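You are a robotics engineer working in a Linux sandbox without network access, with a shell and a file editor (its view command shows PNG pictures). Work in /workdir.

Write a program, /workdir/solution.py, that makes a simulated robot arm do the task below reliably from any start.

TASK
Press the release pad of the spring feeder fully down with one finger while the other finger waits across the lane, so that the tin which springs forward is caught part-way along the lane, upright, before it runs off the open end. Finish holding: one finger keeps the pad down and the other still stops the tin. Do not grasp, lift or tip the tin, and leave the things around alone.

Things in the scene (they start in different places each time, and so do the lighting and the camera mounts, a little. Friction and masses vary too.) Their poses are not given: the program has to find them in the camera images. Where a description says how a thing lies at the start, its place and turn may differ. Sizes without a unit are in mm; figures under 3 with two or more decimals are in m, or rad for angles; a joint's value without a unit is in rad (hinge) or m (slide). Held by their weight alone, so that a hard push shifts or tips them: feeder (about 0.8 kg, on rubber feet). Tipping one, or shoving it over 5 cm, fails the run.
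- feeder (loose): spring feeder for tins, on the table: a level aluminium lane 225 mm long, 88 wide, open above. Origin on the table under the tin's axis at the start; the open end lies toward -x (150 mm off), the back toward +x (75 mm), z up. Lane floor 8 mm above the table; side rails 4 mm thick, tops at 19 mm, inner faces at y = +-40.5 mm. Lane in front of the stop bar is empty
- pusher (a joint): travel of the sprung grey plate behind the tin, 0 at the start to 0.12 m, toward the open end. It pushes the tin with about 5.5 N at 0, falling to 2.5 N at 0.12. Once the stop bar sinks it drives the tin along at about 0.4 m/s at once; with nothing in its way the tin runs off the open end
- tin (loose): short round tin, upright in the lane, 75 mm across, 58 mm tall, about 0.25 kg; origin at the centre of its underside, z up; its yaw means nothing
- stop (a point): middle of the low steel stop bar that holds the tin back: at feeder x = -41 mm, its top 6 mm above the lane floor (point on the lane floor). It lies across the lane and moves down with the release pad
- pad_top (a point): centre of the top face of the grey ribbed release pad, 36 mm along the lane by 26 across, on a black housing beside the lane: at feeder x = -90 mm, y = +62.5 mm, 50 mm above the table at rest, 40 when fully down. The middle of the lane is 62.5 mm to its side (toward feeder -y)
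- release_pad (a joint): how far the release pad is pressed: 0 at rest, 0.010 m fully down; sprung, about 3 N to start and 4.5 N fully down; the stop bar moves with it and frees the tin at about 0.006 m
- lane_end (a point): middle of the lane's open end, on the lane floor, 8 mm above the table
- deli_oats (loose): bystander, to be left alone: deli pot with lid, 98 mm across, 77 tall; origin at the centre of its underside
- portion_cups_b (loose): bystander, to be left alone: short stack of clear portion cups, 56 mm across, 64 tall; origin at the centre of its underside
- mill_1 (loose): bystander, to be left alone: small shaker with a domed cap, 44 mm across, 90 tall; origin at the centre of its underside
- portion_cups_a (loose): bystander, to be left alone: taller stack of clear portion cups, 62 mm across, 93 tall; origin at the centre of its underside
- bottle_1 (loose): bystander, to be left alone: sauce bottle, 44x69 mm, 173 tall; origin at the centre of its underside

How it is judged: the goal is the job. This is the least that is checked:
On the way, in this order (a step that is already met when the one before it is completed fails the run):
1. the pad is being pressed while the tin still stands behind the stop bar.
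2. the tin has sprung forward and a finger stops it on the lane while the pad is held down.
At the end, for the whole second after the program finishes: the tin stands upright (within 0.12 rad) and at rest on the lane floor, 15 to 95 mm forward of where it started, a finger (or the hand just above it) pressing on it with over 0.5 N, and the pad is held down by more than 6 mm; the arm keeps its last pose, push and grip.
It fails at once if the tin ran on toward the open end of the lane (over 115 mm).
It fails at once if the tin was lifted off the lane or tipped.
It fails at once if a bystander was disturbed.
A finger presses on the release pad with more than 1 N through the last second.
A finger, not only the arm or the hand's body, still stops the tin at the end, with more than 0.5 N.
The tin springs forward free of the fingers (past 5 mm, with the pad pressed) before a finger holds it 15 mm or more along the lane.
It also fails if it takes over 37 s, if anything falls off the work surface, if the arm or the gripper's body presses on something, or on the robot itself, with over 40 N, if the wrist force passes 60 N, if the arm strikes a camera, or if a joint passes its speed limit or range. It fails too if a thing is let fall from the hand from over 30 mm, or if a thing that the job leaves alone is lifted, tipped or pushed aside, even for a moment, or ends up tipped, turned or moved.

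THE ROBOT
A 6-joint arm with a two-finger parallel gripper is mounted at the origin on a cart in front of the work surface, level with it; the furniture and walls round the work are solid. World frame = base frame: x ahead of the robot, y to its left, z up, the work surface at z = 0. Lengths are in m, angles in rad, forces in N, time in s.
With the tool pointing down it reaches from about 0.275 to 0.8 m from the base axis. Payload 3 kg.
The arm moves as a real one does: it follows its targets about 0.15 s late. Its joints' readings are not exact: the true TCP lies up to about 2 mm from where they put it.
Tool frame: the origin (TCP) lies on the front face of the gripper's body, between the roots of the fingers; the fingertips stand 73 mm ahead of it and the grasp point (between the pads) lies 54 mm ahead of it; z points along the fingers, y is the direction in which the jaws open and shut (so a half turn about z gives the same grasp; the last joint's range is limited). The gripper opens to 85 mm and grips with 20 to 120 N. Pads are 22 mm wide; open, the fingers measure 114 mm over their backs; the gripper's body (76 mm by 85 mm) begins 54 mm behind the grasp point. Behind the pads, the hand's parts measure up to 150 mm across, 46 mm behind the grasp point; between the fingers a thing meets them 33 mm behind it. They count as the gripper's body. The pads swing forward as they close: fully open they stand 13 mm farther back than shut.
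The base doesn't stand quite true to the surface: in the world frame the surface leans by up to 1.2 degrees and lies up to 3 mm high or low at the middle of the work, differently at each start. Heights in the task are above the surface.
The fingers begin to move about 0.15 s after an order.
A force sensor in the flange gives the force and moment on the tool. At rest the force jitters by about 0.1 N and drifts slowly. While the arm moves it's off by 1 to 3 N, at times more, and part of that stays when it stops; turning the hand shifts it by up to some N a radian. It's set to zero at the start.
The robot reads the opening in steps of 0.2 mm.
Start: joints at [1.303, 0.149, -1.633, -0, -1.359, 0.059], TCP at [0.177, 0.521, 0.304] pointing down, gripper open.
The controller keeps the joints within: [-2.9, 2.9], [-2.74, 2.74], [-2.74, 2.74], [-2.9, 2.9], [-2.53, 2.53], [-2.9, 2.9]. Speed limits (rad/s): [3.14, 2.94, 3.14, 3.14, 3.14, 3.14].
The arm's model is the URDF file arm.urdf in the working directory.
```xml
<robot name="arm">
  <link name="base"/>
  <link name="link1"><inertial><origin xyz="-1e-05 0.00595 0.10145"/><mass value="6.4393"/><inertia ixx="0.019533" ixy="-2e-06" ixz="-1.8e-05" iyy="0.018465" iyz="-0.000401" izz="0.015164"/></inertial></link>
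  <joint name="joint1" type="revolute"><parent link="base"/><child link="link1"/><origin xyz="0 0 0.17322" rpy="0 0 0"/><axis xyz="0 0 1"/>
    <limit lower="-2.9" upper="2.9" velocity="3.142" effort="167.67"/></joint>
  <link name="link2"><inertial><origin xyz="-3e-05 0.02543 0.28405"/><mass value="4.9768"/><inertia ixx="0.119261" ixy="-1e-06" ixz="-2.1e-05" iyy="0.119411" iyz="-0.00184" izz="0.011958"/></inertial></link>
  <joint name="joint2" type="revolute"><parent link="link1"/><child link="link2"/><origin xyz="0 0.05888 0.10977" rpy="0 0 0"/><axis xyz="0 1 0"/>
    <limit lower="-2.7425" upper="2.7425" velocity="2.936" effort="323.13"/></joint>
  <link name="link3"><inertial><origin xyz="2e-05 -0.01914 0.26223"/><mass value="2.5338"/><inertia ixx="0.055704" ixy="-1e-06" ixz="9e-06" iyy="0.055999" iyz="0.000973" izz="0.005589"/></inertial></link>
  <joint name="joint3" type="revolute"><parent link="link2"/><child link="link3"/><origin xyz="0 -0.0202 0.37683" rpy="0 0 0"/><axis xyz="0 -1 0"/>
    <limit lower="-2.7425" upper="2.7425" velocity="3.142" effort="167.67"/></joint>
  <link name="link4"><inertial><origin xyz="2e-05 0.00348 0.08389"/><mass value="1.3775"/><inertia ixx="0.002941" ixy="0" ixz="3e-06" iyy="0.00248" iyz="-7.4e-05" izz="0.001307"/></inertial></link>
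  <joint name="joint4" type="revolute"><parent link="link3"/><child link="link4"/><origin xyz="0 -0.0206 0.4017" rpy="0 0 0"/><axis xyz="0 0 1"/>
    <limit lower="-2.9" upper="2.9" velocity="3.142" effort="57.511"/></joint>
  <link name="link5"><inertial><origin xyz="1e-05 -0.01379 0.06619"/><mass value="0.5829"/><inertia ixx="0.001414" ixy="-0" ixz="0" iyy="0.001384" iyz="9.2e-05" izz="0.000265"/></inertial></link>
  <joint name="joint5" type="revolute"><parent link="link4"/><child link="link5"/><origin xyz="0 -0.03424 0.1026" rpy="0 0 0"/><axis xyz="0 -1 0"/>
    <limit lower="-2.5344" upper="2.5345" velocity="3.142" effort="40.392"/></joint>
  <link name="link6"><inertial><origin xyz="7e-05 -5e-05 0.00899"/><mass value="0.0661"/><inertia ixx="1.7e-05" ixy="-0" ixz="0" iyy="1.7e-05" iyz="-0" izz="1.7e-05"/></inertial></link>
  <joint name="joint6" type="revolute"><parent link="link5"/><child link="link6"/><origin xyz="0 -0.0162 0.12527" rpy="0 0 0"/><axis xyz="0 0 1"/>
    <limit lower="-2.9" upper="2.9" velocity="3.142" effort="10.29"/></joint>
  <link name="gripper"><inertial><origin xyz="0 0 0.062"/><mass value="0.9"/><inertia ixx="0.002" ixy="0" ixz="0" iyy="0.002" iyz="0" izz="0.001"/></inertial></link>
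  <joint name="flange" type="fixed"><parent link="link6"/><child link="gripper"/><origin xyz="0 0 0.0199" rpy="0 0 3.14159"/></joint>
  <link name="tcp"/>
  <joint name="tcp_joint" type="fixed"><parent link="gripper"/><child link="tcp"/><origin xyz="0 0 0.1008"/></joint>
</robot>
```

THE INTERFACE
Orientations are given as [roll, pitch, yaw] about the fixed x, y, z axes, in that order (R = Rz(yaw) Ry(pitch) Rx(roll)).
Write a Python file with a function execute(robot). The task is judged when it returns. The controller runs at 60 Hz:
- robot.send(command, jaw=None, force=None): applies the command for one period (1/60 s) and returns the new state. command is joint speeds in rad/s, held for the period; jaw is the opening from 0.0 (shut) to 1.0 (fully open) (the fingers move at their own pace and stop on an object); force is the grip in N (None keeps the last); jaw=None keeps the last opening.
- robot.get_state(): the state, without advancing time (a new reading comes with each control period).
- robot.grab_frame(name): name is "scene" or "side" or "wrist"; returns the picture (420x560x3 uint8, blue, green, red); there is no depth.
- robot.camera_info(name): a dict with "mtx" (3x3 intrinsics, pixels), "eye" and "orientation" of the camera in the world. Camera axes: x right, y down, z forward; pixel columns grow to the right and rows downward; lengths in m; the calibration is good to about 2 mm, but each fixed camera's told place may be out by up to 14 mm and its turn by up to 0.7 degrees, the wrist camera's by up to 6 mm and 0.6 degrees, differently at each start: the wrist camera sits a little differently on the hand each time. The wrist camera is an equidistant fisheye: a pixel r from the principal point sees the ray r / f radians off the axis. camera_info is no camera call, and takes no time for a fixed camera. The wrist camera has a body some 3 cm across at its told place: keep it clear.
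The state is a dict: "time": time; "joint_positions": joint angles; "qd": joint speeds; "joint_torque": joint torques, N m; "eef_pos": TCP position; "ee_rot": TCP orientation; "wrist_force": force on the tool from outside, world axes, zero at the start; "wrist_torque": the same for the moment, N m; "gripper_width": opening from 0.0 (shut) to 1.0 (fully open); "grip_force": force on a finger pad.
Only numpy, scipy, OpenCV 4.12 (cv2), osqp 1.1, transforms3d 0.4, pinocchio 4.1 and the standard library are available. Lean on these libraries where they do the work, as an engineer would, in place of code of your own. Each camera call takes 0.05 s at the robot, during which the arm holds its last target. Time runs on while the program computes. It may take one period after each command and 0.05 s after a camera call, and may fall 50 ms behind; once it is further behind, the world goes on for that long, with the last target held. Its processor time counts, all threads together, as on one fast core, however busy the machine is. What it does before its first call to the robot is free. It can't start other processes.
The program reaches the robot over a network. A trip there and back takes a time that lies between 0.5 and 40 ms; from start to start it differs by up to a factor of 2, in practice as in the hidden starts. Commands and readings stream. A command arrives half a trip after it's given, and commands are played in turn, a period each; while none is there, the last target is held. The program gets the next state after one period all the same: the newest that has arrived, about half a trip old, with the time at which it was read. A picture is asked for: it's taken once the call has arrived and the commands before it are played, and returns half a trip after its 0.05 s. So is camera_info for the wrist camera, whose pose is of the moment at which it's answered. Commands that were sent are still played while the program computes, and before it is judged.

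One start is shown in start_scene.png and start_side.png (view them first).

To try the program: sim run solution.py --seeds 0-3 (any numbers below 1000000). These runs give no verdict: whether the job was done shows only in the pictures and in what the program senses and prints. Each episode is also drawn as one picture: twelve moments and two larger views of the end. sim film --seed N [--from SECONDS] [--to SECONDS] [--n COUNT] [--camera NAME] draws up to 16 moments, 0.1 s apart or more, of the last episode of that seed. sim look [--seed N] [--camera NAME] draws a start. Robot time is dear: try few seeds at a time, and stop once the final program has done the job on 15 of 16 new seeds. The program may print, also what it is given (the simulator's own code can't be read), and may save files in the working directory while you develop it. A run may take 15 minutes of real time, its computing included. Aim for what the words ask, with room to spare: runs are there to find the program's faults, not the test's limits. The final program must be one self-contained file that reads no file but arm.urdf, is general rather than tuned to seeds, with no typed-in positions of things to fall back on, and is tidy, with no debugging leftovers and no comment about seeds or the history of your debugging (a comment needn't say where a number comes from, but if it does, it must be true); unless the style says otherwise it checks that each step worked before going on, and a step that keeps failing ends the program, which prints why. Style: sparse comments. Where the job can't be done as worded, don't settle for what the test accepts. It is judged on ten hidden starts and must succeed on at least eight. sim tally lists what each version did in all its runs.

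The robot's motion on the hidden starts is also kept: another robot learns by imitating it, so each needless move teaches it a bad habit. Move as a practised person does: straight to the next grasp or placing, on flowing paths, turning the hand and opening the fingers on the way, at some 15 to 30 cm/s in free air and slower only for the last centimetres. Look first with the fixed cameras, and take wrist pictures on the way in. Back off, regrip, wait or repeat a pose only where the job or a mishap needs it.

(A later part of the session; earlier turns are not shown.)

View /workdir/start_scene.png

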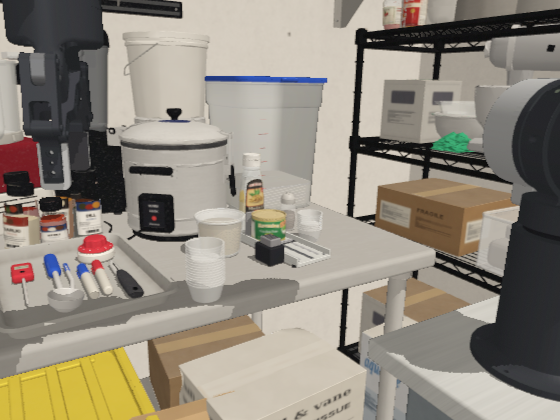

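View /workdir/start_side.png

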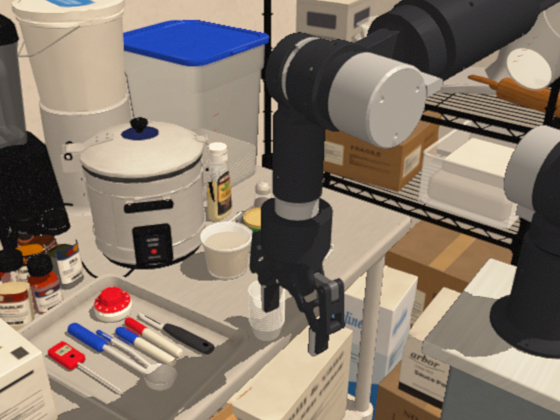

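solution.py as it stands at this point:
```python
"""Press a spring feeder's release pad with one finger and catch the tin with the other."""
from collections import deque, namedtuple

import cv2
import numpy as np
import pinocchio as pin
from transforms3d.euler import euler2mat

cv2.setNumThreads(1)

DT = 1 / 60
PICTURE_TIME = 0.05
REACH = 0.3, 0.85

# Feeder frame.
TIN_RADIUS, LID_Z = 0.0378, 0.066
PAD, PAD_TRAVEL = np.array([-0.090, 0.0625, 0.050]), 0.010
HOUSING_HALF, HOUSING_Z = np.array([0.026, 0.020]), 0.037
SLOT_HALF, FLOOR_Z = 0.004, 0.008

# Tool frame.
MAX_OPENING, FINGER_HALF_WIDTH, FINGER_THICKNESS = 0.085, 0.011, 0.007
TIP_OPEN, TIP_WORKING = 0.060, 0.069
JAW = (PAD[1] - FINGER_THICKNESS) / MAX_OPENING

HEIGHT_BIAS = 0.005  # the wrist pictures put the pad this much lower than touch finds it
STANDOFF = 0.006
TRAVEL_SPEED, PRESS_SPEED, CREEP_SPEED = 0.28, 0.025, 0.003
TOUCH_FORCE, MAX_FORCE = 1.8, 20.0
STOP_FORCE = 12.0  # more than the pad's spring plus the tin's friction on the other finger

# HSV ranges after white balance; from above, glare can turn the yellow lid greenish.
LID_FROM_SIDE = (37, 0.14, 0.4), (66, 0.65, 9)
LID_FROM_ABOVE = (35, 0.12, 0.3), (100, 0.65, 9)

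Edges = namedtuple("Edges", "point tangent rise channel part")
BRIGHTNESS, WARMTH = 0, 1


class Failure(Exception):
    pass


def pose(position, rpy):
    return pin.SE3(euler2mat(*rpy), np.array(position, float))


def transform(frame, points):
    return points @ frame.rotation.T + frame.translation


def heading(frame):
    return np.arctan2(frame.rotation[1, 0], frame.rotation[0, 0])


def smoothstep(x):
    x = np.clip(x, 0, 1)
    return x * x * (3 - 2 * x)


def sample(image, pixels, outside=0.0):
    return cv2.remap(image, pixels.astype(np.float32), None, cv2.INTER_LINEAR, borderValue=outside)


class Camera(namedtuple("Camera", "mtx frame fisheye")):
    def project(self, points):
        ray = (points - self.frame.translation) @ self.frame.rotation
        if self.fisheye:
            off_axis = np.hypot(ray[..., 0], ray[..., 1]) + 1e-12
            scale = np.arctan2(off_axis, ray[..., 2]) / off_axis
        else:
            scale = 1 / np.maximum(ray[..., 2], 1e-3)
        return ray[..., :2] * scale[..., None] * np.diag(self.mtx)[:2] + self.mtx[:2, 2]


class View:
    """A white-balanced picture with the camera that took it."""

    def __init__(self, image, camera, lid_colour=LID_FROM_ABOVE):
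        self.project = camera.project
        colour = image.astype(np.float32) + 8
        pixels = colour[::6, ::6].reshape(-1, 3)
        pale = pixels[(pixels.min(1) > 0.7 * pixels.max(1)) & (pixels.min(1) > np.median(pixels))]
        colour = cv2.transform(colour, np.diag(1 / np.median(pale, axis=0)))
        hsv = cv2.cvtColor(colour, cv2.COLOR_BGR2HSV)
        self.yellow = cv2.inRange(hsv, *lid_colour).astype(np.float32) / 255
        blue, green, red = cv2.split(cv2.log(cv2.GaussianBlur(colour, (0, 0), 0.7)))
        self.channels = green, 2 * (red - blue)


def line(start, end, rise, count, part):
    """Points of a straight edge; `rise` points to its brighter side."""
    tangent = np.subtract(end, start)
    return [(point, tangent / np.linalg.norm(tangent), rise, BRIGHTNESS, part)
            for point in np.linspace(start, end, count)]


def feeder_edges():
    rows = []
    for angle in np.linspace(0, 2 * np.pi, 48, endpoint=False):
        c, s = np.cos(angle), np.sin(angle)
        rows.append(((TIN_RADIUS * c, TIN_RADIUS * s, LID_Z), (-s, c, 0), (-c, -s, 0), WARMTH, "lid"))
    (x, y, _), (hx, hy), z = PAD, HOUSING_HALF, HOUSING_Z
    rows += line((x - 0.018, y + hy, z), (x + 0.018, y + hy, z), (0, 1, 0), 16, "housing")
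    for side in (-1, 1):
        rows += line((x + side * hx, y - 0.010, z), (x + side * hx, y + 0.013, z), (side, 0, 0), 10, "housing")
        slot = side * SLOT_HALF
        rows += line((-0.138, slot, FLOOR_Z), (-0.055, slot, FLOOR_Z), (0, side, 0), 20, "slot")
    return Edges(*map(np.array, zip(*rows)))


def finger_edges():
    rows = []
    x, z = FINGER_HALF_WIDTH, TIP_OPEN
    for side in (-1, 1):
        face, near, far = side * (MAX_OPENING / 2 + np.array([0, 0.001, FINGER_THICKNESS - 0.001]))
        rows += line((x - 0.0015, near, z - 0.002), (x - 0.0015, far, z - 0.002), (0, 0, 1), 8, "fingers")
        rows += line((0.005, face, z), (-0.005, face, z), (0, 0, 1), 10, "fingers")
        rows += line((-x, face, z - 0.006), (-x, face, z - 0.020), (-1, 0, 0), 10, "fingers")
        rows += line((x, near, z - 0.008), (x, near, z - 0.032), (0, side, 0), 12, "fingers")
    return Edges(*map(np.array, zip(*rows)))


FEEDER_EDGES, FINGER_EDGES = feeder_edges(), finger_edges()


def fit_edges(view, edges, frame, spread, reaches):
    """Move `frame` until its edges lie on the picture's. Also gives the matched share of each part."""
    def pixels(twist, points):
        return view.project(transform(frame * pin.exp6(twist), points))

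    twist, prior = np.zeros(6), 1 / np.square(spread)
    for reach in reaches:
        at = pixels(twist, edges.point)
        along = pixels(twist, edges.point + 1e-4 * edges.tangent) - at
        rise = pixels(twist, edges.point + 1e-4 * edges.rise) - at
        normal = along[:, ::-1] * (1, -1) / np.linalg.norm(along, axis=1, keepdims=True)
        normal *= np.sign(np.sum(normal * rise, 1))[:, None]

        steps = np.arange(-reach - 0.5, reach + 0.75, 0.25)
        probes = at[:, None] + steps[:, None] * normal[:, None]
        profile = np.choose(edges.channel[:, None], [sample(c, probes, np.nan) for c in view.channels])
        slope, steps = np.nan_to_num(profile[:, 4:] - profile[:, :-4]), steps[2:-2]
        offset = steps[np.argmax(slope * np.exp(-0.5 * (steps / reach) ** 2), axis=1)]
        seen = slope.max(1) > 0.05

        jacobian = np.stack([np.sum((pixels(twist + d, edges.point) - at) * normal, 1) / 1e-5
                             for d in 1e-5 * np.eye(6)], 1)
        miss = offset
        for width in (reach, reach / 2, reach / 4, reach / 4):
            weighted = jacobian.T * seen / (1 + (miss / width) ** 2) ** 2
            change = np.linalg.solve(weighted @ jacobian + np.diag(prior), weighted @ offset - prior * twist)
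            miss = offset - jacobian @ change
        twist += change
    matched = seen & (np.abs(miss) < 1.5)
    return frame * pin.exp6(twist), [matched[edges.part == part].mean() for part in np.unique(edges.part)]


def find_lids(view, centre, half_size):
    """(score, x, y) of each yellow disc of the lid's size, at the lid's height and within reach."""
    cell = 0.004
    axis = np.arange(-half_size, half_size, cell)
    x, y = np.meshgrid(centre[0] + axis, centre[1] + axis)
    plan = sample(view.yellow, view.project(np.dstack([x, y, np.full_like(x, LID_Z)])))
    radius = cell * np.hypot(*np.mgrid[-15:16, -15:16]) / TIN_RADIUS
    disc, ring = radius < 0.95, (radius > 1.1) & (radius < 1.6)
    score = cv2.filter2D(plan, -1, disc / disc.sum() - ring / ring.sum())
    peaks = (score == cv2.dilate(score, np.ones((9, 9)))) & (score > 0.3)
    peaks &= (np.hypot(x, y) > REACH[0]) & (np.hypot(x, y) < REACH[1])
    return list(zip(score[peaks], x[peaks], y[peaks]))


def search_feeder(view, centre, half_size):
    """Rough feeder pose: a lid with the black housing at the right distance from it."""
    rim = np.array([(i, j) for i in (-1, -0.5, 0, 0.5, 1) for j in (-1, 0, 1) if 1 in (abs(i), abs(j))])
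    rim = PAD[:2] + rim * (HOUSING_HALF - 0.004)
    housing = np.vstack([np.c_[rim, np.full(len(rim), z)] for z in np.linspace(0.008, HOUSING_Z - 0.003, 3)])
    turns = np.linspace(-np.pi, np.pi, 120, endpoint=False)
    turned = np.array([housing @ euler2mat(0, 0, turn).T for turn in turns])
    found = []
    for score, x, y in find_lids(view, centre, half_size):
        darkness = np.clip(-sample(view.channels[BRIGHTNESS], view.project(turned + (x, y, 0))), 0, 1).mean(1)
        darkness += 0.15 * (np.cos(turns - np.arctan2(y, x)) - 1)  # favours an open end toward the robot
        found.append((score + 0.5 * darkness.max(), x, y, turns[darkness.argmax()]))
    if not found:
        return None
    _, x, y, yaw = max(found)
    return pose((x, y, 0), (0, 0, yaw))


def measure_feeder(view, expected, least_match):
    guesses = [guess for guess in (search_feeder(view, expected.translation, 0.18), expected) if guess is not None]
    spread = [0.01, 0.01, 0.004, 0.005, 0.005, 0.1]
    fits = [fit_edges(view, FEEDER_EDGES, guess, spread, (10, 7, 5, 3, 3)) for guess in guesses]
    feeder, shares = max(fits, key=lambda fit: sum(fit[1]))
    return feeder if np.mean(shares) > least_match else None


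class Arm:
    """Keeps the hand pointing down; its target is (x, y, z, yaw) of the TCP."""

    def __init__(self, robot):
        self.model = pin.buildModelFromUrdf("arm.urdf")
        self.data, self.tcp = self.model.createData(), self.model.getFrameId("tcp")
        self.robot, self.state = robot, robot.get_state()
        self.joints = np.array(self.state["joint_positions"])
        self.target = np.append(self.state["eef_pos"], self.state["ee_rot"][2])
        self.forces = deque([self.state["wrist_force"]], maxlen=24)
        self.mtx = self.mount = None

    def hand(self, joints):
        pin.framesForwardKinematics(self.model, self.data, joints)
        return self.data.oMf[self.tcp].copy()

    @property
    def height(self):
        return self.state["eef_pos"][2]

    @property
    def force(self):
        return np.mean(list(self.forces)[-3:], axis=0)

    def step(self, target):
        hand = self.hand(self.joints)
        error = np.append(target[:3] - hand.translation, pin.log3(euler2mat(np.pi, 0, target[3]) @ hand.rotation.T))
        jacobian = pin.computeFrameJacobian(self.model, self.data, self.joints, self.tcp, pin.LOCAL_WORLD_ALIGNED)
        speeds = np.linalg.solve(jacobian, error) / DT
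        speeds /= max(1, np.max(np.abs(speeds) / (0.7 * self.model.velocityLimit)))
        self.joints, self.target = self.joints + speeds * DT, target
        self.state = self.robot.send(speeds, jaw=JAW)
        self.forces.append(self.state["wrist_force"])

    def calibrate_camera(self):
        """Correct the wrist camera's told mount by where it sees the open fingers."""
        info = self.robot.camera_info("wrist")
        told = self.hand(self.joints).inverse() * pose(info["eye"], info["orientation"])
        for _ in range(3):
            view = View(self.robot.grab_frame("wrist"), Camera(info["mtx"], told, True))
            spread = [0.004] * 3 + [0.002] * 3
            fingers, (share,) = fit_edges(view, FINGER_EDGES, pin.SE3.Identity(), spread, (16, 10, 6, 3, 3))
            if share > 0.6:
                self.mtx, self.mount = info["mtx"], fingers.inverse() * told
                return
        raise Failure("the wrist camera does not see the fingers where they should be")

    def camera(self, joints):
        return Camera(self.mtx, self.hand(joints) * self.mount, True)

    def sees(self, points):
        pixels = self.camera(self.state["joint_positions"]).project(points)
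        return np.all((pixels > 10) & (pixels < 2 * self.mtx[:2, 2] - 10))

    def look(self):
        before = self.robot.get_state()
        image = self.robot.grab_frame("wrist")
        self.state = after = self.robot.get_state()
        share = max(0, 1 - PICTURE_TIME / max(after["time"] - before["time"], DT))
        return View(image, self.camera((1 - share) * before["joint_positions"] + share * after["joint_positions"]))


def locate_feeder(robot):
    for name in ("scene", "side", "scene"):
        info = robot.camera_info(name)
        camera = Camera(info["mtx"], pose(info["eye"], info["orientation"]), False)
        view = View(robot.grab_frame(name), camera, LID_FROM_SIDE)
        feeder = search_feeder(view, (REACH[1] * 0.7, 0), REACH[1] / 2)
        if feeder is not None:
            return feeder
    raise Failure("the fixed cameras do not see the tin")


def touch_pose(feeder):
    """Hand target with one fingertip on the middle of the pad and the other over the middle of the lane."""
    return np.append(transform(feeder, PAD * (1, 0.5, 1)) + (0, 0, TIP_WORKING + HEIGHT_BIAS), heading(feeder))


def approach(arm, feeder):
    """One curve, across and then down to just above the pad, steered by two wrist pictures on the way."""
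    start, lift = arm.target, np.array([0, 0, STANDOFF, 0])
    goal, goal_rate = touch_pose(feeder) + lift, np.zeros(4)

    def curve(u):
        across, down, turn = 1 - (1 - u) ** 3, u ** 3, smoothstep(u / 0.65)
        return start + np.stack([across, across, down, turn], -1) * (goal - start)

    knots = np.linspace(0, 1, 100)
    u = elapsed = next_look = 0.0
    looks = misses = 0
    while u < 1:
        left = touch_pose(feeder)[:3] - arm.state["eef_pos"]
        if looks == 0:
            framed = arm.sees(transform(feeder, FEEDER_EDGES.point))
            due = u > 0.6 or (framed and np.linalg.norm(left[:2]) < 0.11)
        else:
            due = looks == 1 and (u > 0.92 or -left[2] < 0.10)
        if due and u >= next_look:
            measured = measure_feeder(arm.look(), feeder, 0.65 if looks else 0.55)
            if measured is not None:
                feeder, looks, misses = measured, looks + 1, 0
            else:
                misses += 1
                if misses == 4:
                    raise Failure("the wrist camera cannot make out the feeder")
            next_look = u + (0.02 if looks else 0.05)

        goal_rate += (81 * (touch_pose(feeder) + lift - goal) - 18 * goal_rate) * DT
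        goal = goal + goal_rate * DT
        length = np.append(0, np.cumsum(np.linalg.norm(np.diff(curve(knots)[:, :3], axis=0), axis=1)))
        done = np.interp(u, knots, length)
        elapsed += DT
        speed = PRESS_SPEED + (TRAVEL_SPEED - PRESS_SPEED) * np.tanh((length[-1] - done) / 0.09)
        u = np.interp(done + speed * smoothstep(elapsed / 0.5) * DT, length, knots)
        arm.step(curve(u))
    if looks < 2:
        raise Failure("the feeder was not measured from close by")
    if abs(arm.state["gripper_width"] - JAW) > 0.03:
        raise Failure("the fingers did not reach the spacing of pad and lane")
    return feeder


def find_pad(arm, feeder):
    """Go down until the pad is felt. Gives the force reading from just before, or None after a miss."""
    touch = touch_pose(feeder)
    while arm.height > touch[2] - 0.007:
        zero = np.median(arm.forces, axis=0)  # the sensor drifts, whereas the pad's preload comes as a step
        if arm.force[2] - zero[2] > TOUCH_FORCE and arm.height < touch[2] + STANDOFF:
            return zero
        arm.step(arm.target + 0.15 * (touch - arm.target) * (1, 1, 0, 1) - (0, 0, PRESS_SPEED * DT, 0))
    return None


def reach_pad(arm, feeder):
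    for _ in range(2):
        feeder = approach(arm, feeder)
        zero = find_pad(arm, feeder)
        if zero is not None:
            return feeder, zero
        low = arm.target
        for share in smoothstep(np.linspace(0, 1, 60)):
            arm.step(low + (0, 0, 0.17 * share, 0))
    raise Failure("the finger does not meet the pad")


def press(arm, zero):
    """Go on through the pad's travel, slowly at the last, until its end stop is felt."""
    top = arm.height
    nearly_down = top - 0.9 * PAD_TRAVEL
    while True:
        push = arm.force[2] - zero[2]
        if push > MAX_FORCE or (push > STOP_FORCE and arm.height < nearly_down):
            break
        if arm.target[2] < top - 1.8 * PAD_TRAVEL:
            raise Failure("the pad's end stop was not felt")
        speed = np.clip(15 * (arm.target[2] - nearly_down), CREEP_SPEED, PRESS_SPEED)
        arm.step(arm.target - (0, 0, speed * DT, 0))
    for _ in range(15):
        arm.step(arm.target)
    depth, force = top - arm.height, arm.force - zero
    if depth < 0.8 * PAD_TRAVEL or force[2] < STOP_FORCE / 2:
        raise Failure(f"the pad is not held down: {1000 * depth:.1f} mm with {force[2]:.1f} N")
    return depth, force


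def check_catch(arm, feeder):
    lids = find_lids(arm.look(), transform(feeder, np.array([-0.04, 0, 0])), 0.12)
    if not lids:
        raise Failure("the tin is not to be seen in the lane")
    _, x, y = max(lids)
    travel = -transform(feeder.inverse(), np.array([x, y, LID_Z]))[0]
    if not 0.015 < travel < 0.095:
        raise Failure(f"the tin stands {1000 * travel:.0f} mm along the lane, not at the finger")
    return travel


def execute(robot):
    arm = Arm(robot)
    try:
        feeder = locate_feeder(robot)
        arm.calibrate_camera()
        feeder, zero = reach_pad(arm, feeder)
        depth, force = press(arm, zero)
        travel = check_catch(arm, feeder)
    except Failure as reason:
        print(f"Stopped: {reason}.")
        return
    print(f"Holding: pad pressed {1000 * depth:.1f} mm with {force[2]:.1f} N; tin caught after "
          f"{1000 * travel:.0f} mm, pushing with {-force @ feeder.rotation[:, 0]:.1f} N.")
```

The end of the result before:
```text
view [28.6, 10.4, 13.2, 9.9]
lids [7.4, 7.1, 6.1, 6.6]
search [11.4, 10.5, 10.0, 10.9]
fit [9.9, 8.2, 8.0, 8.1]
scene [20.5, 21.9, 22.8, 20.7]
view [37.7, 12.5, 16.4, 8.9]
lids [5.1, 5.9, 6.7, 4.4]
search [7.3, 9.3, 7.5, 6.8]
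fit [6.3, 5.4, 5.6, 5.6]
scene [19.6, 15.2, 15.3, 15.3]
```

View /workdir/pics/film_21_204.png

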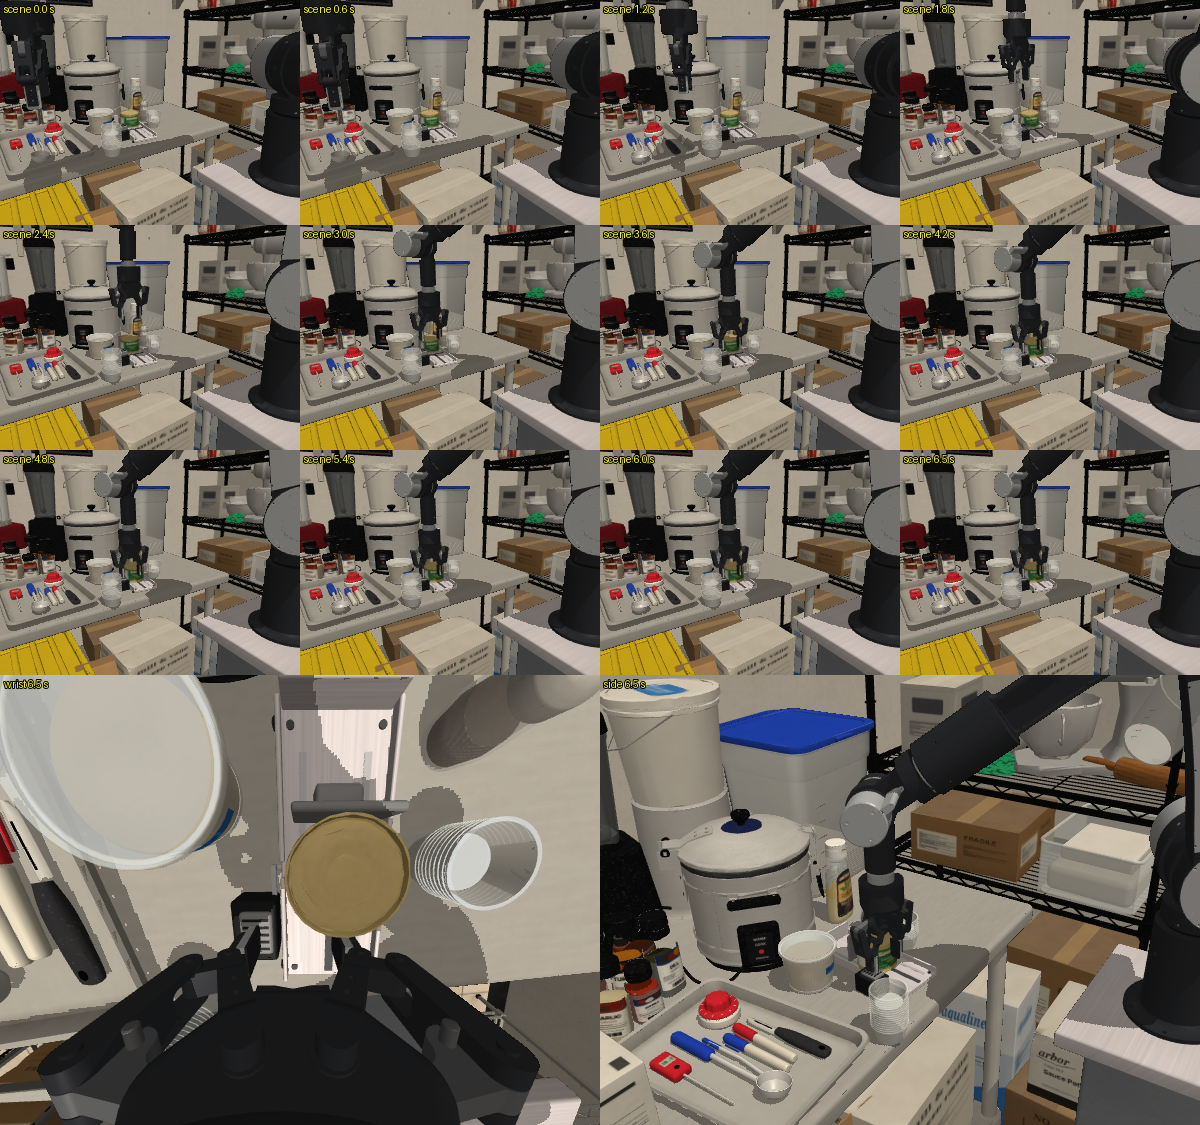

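```bash
cd /workdir; cp solution.py dev3.py; cat >> dev3.py <<'E'

import time
_exec=execute
class Spy:
    def __init__(s,r): s.r=r;s.t=time.process_time();s.out=[]
    def __getattr__(s,n):
        def f(*a,**k):
            d=time.process_time()-s.t
            if d>.01: s.out.append((s.r.get_state()['time'],n,round(d*1000)))
            o=getattr(s.r,n)(*a,**k);s.t=time.process_time();return o
        return f
def execute(robot):
    r=Spy(robot);_exec(r);print(r.out)
E
sim run dev3.py --seeds 203-204
```

```text
seed 203: ran (6.68 s)
  peaks (forces smoothed over 0.04 s; joint_speed as a share of its limit): {'wrist_N': 16.95, 'joint_speed': 0.45}
  printed:
    Holding: pad pressed 9.8 mm with 15.7 N; tin caught after 43 mm, pushing with 5.1 N.
    [(0.05, 'camera_info', 36), (0.1, 'send', 39), (2.35, 'send', 46), (2.9167, 'send', 37)]
seed 204: ran (5.98 s)
  peaks (forces smoothed over 0.04 s; joint_speed as a share of its limit): {'wrist_N': 18.97, 'joint_speed': 0.33}
  printed:
    Holding: pad pressed 9.7 mm with 16.1 N; tin caught after 44 mm, pushing with 8.6 N.
    [(0.05, 'camera_info', 36), (0.1, 'send', 16), (1.6333, 'send', 45), (2.2333, 'send', 45)]
seed 203 drawn, picture: /workdir/pics/film_23_203.png
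seed 204 drawn, picture: /workdir/pics/film_23_204.png
2 run
```

```bash
cd /workdir; python3 - <<'E'
s=open('solution.py').read()
a=s.index("def measure_feeder");b=s.index("class Arm")
s=s[:a]+'''def measure_feeder(view, expected, least_match, keep_moving):
    """Feeder pose from a wrist picture, or None. The work is spread over several control periods."""
    keep_moving()
    fits = []
    for guess in (search_feeder(view, expected.translation, 0.18), expected):
        keep_moving()
        if guess is not None:
            fits.append(fit_edges(view, FEEDER_EDGES, guess, [0.01, 0.01, 0.004, 0.005, 0.005, 0.1], (10, 7, 5, 3, 3)))
    feeder, shares = max(fits, key=lambda fit: sum(fit[1]))
    return feeder if np.mean(shares) > least_match else None


'''+s[b:]
a=s.index("def approach");b=s.index("def find_pad")
s=s[:a]+'''class Swoop:
    """One curve, across and then down to just above the pad; its end glides to each new feeder pose."""

    def __init__(self, arm, feeder):
        self.arm, self.feeder, self.start = arm, feeder, arm.target
        self.end, self.end_rate = self.goal(), np.zeros(4)
        self.progress = self.elapsed = 0.0

    def goal(self):
        return touch_pose(self.feeder) + (0, 0, STANDOFF, 0)

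    def curve(self, u):
        across, down, turn = 1 - (1 - u) ** 3, u ** 3, smoothstep(u / 0.65)
        return self.start + np.stack([across, across, down, turn], -1) * (self.end - self.start)

    def advance(self):
        self.end_rate += (81 * (self.goal() - self.end) - 18 * self.end_rate) * DT
        self.end += self.end_rate * DT
        self.elapsed += DT
        knots = np.linspace(0, 1, 100)
        length = np.append(0, np.cumsum(np.linalg.norm(np.diff(self.curve(knots)[:, :3], axis=0), axis=1)))
        done = np.interp(self.progress, knots, length)
        speed = PRESS_SPEED + (TRAVEL_SPEED - PRESS_SPEED) * np.tanh((length[-1] - done) / 0.09)
        self.progress = np.interp(done + speed * smoothstep(self.elapsed / 0.5) * DT, length, knots)
        self.arm.step(self.curve(self.progress))


def approach(arm, feeder):
    """Swoop to the pad, steered by one wrist picture on the way across and one on the way down."""
    swoop = Swoop(arm, feeder)

    def remaining():
        return touch_pose(swoop.feeder)[:3] - arm.state["eef_pos"]

    def in_sight():
        framed = arm.sees(transform(swoop.feeder, FEEDER_EDGES.point))
        return swoop.progress > 0.6 or (framed and np.linalg.norm(remaining()[:2]) < 0.11)

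    def close_by():
        return swoop.progress > 0.9 or remaining()[2] > -0.11

    for due, least_match in ((in_sight, 0.55), (close_by, 0.65)):
        while not due():
            swoop.advance()
        for _ in range(4):
            feeder = measure_feeder(arm.look(), swoop.feeder, least_match, swoop.advance)
            if feeder is not None:
                break
        else:
            raise Failure("the wrist camera cannot make out the feeder")
        swoop.feeder = feeder
    while swoop.progress < 1:
        swoop.advance()
    if abs(arm.state["gripper_width"] - JAW) > 0.03:
        raise Failure("the fingers did not reach the spacing of pad and lane")
    return feeder


'''+s[b:]
s=s.replace("search_feeder(view, (REACH[1] * 0.7, 0), REACH[1] / 2)","search_feeder(view, (np.mean(REACH), 0), REACH[1] / 2)")
open('solution.py','w').write(s)
E
sim run solution.py --seeds 300-307
```

```text
seed 300: ran (6.72 s, 0.17 s of it while the program computed)
  peaks (forces smoothed over 0.04 s; joint_speed as a share of its limit): {'wrist_N': 17.58, 'joint_speed': 0.24}
  printed:
    Holding: pad pressed 9.7 mm with 16.4 N; tin caught after 40 mm, pushing with 6.3 N.
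seed 301: ran (6.72 s)
  peaks (forces smoothed over 0.04 s; joint_speed as a share of its limit): {'wrist_N': 17.9, 'joint_speed': 0.23}
  printed:
    Holding: pad pressed 9.8 mm with 16.2 N; tin caught after 40 mm, pushing with 6.2 N.
seed 302: ran (6.57 s, 0.09 s of it while the program computed)
  peaks (forces smoothed over 0.04 s; joint_speed as a share of its limit): {'wrist_N': 17.45, 'joint_speed': 0.22}
  printed:
    Holding: pad pressed 9.7 mm with 16.2 N; tin caught after 40 mm, pushing with 6.2 N.
seed 303: ran (6.49 s, 0.05 s of it while the program computed)
  peaks (forces smoothed over 0.04 s; joint_speed as a share of its limit): {'wrist_N': 18.44, 'joint_speed': 0.32}
  printed:
    Holding: pad pressed 9.6 mm with 16.0 N; tin caught after 41 mm, pushing with 8.6 N.
seed 304: ran (6.33 s, 0.1 s of it while the program computed)
  peaks (forces smoothed over 0.04 s; joint_speed as a share of its limit): {'wrist_N': 17.43, 'joint_speed': 0.21}
  printed:
    Holding: pad pressed 9.9 mm with 15.9 N; tin caught after 44 mm, pushing with 6.5 N.
seed 305: ran (6.29 s)
  peaks (forces smoothed over 0.04 s; joint_speed as a share of its limit): {'wrist_N': 18.21, 'joint_speed': 0.22}
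  printed:
    Holding: pad pressed 9.5 mm with 16.5 N; tin caught after 40 mm, pushing with 6.6 N.
seed 306: ran (6.78 s)
  peaks (forces smoothed over 0.04 s; joint_speed as a share of its limit): {'wrist_N': 17.9, 'joint_speed': 0.22}
  printed:
    Holding: pad pressed 9.8 mm with 16.2 N; tin caught after 43 mm, pushing with 7.3 N.
seed 307: ran (6.44 s, 0.06 s of it while the program computed)
  peaks (forces smoothed over 0.04 s; joint_speed as a share of its limit): {'wrist_N': 17.52, 'joint_speed': 0.29}
  printed:
    Holding: pad pressed 9.8 mm with 16.2 N; tin caught after 43 mm, pushing with 5.7 N.
seed 300 drawn, picture: /workdir/pics/film_31_300.png
seed 301 drawn, picture: /workdir/pics/film_31_301.png
seed 302 drawn, picture: /workdir/pics/film_31_302.png
seed 303 drawn, picture: /workdir/pics/film_31_303.png
seed 304 drawn, picture: /workdir/pics/film_31_304.png
seed 305 drawn, picture: /workdir/pics/film_31_305.png
seed 306 drawn, picture: /workdir/pics/film_31_306.png
seed 307 drawn, picture: /workdir/pics/film_31_307.png
8 run
```

```bash
cd /workdir; sim run solution.py --seeds 308-315 | grep -v drawn; python3 -c "
import cv2,glob,numpy as np
ims=[cv2.resize(cv2.imread(sorted(glob.glob(f'pics/film_*_{s}.png'))[-1])[675:],None,fx=.55,fy=.55,interpolation=cv2.INTER_AREA) for s in range(300,316)]
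ims+=[ims[0]*0]*2
cv2.imwrite('m.png',np.vstack([np.hstack(ims[i:i+3]) for i in range(0,18,3)]))"; sim film --seed 315 --from 3.4 --to 4.9 --n 16 --camera wrist; sim tally
```

View /workdir/m.png

```text
seed 308: ran (6.29 s, 0.22 s of it while the program computed)
  peaks (forces smoothed over 0.04 s; joint_speed as a share of its limit): {'wrist_N': 17.83, 'joint_speed': 0.3}
  printed:
    Holding: pad pressed 9.8 mm with 15.7 N; tin caught after 40 mm, pushing with 8.3 N.
seed 309: ran (6.93 s, 0.31 s of it while the program computed)
  peaks (forces smoothed over 0.04 s; joint_speed as a share of its limit): {'wrist_N': 17.91, 'joint_speed': 0.2}
  printed:
    Holding: pad pressed 9.8 mm with 16.6 N; tin caught after 40 mm, pushing with 6.8 N.
seed 310: ran (6.39 s, 0.13 s of it while the program computed)
  peaks (forces smoothed over 0.04 s; joint_speed as a share of its limit): {'wrist_N': 17.84, 'joint_speed': 0.2}
  printed:
    Holding: pad pressed 9.9 mm with 16.1 N; tin caught after 43 mm, pushing with 7.4 N.
seed 311: ran (6.43 s)
  peaks (forces smoothed over 0.04 s; joint_speed as a share of its limit): {'wrist_N': 18.08, 'joint_speed': 0.2}
  printed:
    Holding: pad pressed 9.6 mm with 16.4 N; tin caught after 44 mm, pushing with 6.7 N.
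seed 312: ran (6.45 s)
  peaks (forces smoothed over 0.04 s; joint_speed as a share of its limit): {'wrist_N': 16.85, 'joint_speed': 0.47}
  printed:
    Holding: pad pressed 9.9 mm with 15.5 N; tin caught after 42 mm, pushing with 5.8 N.
seed 313: ran (6.94 s, 0.28 s of it while the program computed)
  peaks (forces smoothed over 0.04 s; joint_speed as a share of its limit): {'wrist_N': 17.24, 'joint_speed': 0.22}
  printed:
    Holding: pad pressed 9.6 mm with 16.0 N; tin caught after 40 mm, pushing with 6.4 N.
seed 314: ran (6.16 s)
  peaks (forces smoothed over 0.04 s; joint_speed as a share of its limit): {'wrist_N': 18.08, 'joint_speed': 0.28}
  printed:
    Holding: pad pressed 9.6 mm with 16.1 N; tin caught after 40 mm, pushing with 7.1 N.
seed 315: ran (6.28 s)
  peaks (forces smoothed over 0.04 s; joint_speed as a share of its limit): {'wrist_N': 17.49, 'joint_speed': 0.21}
  printed:
    Holding: pad pressed 9.8 mm with 15.9 N; tin caught after 44 mm, pushing with 6.5 N.
8 run
picture: /workdir/pics/part_0_315.png
version 1, probe0.py: 2 runs, on seeds 0-1; peak wrist force 0 N, highest fall 0 mm, largest shift of a thing to be left alone 0 mm
version 2, probe1.py: 2 runs, on seeds 0-1; peak wrist force 1 N, highest fall 0 mm, largest shift of a thing to be left alone 0 mm
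version 3, dev.py: 2 runs, on seeds 0-1; peak wrist force 12 N, highest fall 0 mm, largest shift of a thing to be left alone 0 mm
version 4, dev.py: 2 runs, on seeds 2-3; peak wrist force 27 N, highest fall 0 mm, largest shift of a thing to be left alone 0 mm
version 5, dev.py: 4 runs, on seeds 2-5; peak wrist force 18 N, highest fall 0 mm, largest shift of a thing to be left alone 0 mm
version 6, dev2.py: 1 runs, on seeds 126; peak wrist force 18 N, highest fall 0 mm, largest shift of a thing to be left alone 0 mm
version 7, solution.py: 8 runs, on seeds 200-207; peak wrist force 18 N, highest fall 0 mm, largest shift of a thing to be left alone 0 mm
version 8, dev3.py: 2 runs, on seeds 203-204; peak wrist force 19 N, highest fall 0 mm, largest shift of a thing to be left alone 0 mm
version 9, solution.py as it stands: 16 runs, on seeds 300-315; peak wrist force 18 N, highest fall 0 mm, largest shift of a thing to be left alone 0 mm
```

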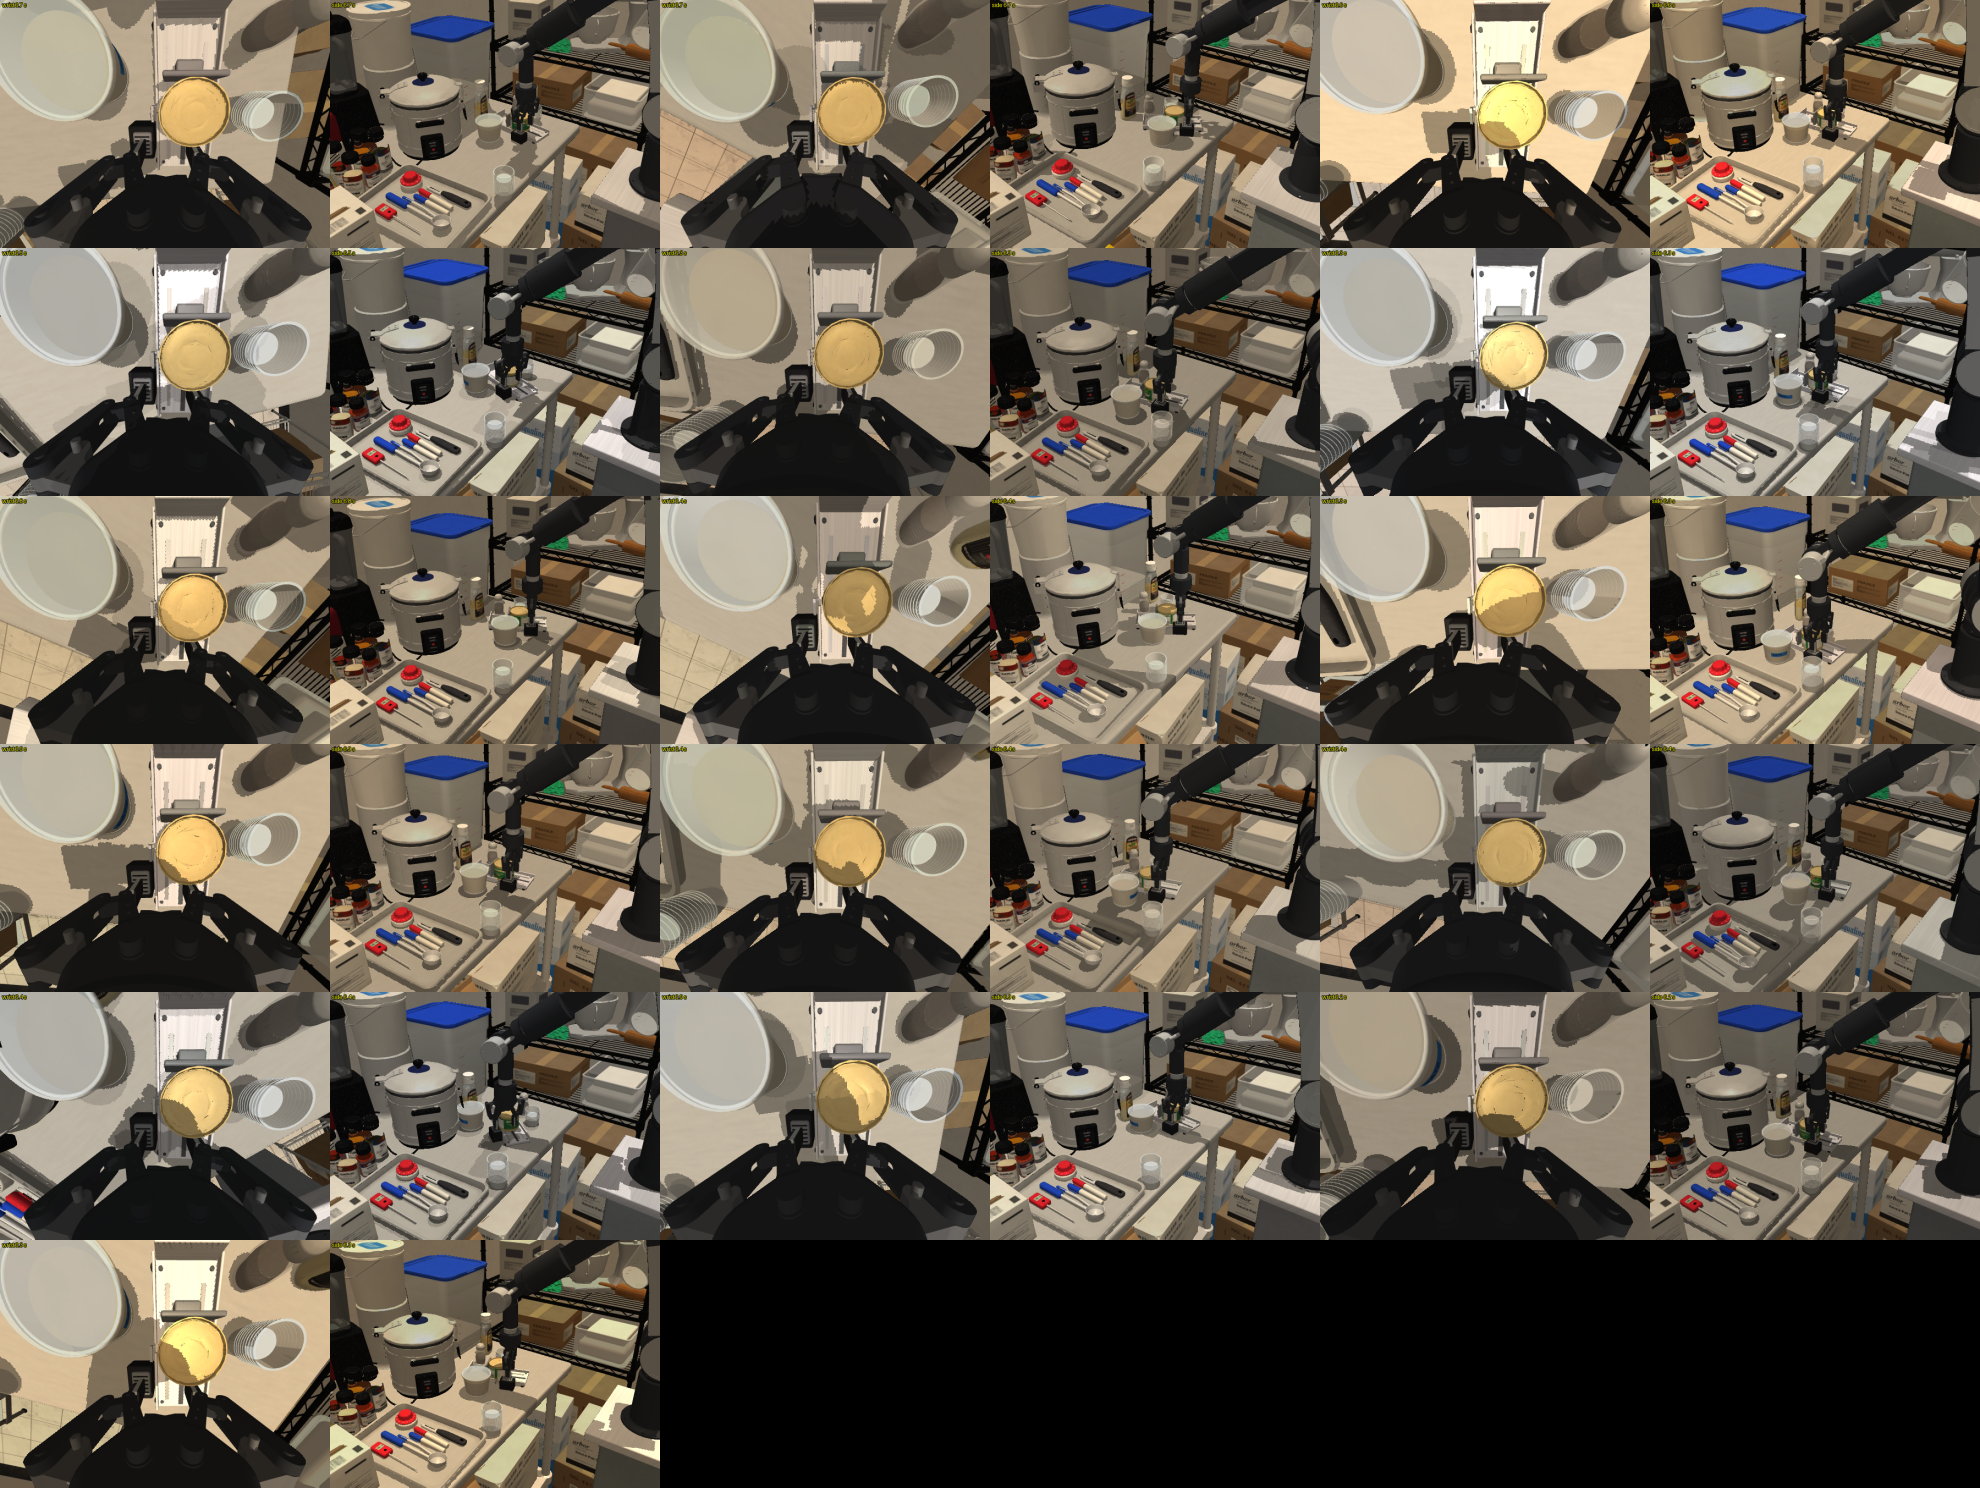

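View /workdir/pics/part_0_315.png

```bash
cd /workdir; rm -rf dev*.py t[0-9]*.py probe*.py vis.py mkdev.py m*.png out.txt looks data __pycache__; ls; grep -nE "#|print" solution.py; sed -n 1,40p solution.py
```

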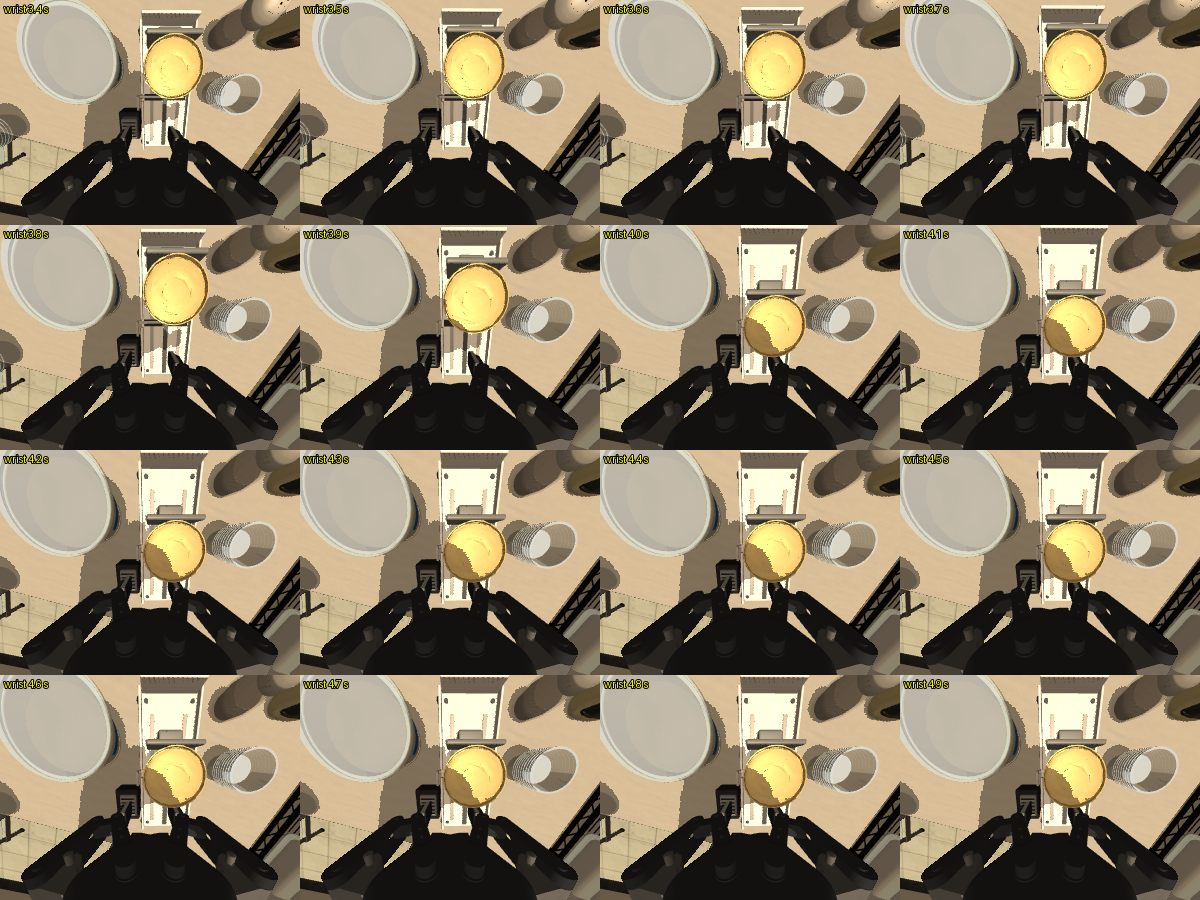

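```text
arm.urdf
pics
solution.py
start_scene.png
start_side.png
15:# Feeder frame.
21:# Tool frame.
26:HEIGHT_BIAS = 0.005  # the wrist pictures put the pad this much lower than touch finds it
30:STOP_FORCE = 12.0  # more than the pad's spring plus the tin's friction on the other finger
32:# HSV ranges after white balance; from above, glare can turn the yellow lid greenish.
183:        darkness += 0.15 * (np.cos(turns - np.arctan2(y, x)) - 1)  # favours an open end toward the robot
343:        zero = np.median(arm.forces, axis=0)  # the sensor drifts, whereas the pad's preload comes as a step
402:        print(f"Stopped: {reason}.")
404:    print(f"Holding: pad pressed {1000 * depth:.1f} mm with {force[2]:.1f} N; tin caught after "
"""Press a spring feeder's release pad with one finger and catch the tin with the other."""
from collections import deque, namedtuple

import cv2
import numpy as np
import pinocchio as pin
from transforms3d.euler import euler2mat

cv2.setNumThreads(1)

DT = 1 / 60
PICTURE_TIME = 0.05
REACH = 0.3, 0.85

# Feeder frame.
TIN_RADIUS, LID_Z = 0.0378, 0.066
PAD, PAD_TRAVEL = np.array([-0.090, 0.0625, 0.050]), 0.010
HOUSING_HALF, HOUSING_Z = np.array([0.026, 0.020]), 0.037
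SLOT_HALF, FLOOR_Z = 0.004, 0.008

# Tool frame.
MAX_OPENING, FINGER_HALF_WIDTH, FINGER_THICKNESS = 0.085, 0.011, 0.007
TIP_OPEN, TIP_WORKING = 0.060, 0.069
JAW = (PAD[1] - FINGER_THICKNESS) / MAX_OPENING

HEIGHT_BIAS = 0.005  # the wrist pictures put the pad this much lower than touch finds it
STANDOFF = 0.006
TRAVEL_SPEED, PRESS_SPEED, CREEP_SPEED = 0.28, 0.025, 0.003
TOUCH_FORCE, MAX_FORCE = 1.8, 20.0
STOP_FORCE = 12.0  # more than the pad's spring plus the tin's friction on the other finger

# HSV ranges after white balance; from above, glare can turn the yellow lid greenish.
LID_FROM_SIDE = (37, 0.14, 0.4), (66, 0.65, 9)
LID_FROM_ABOVE = (35, 0.12, 0.3), (100, 0.65, 9)

Edges = namedtuple("Edges", "point tangent rise channel part")
BRIGHTNESS, WARMTH = 0, 1


class Failure(Exception):
```

```bash
cd /workdir; for c in side scene; do p=$(sim film --seed 315 --from 3.7 --to 4.0 --n 4 --camera $c | awk '{print $2}'); cp $p /tmp/$c.png; done; python3 -c "
import cv2,numpy as np
o=[]
for c in ('side','scene'):
    im=cv2.imread(f'/tmp/{c}.png');print(im.shape)
    o.append(im)
cv2.imwrite('/tmp/m.png',np.vstack(o))"
```

View /tmp/m.png

```text
(900, 1200, 3)
(900, 1200, 3)
```

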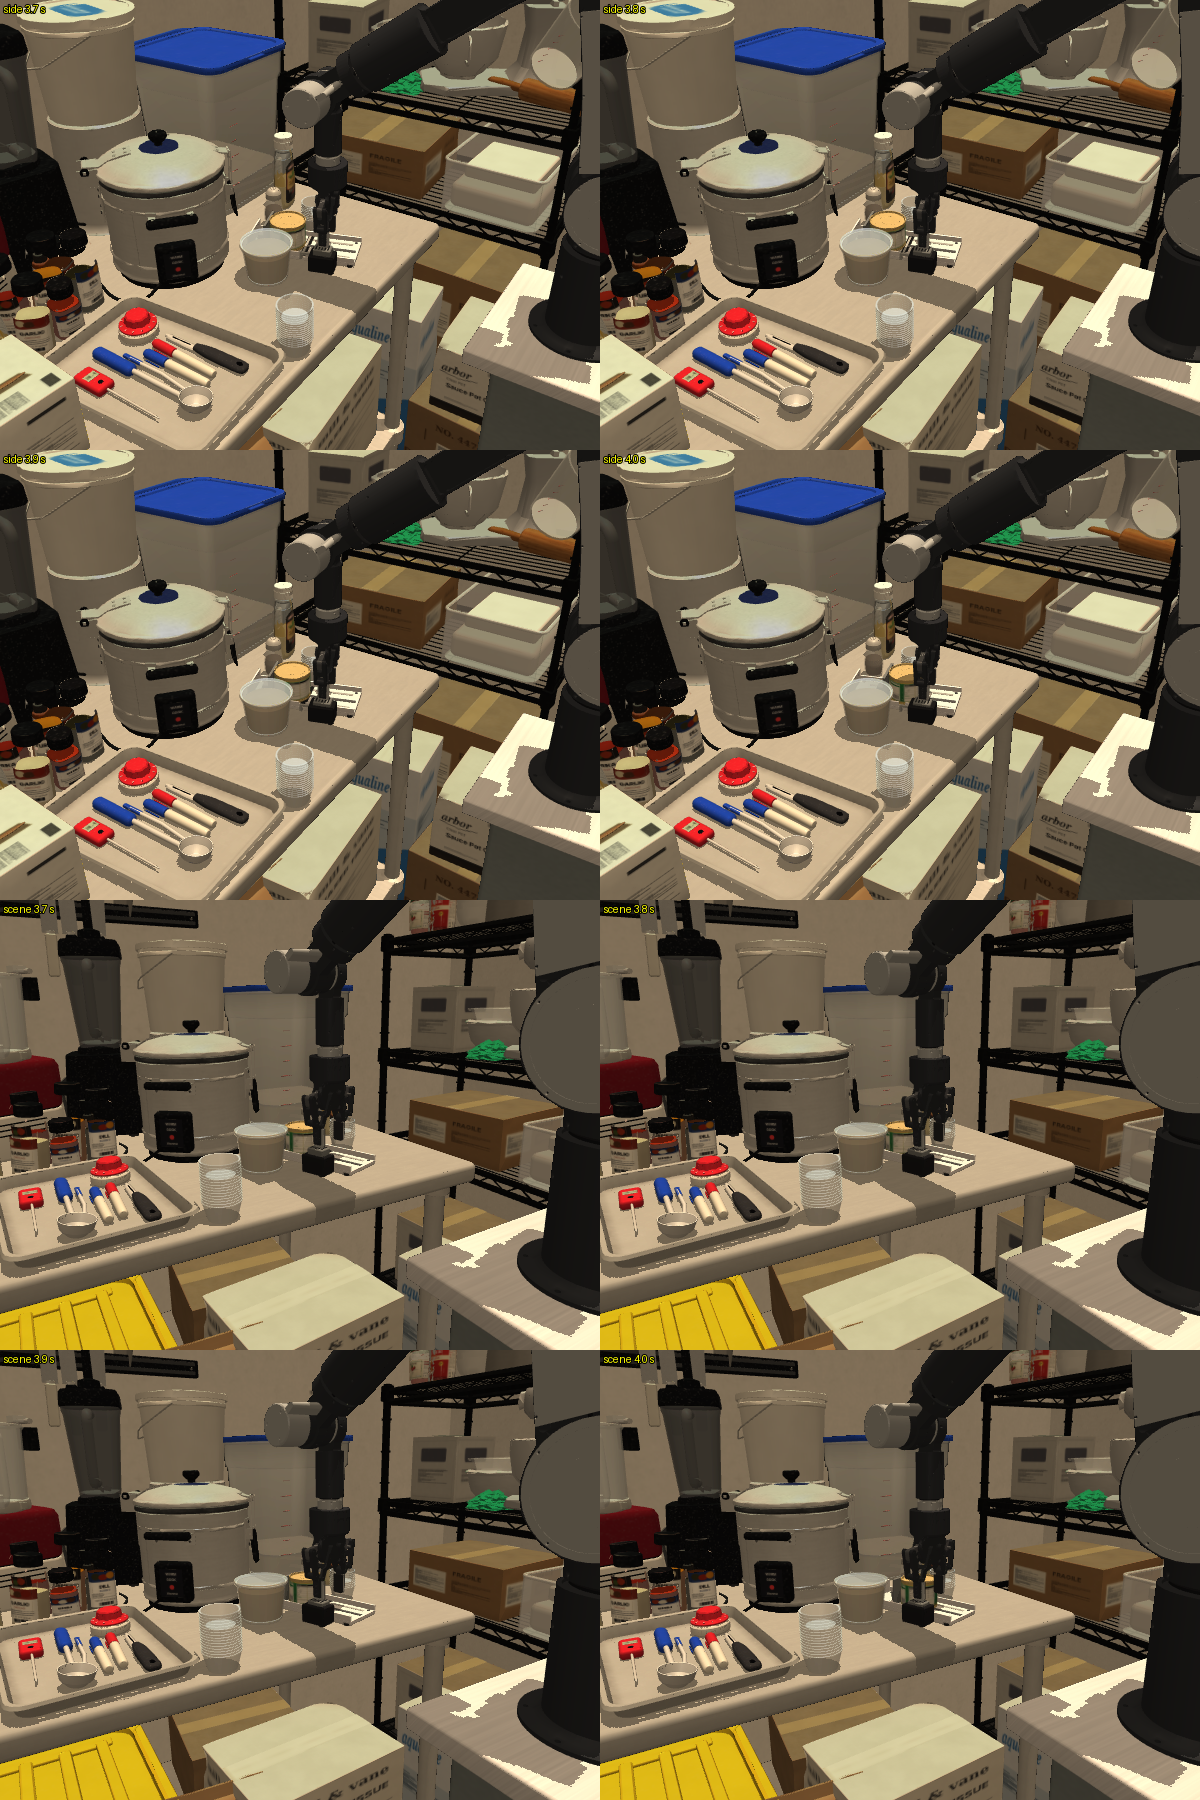

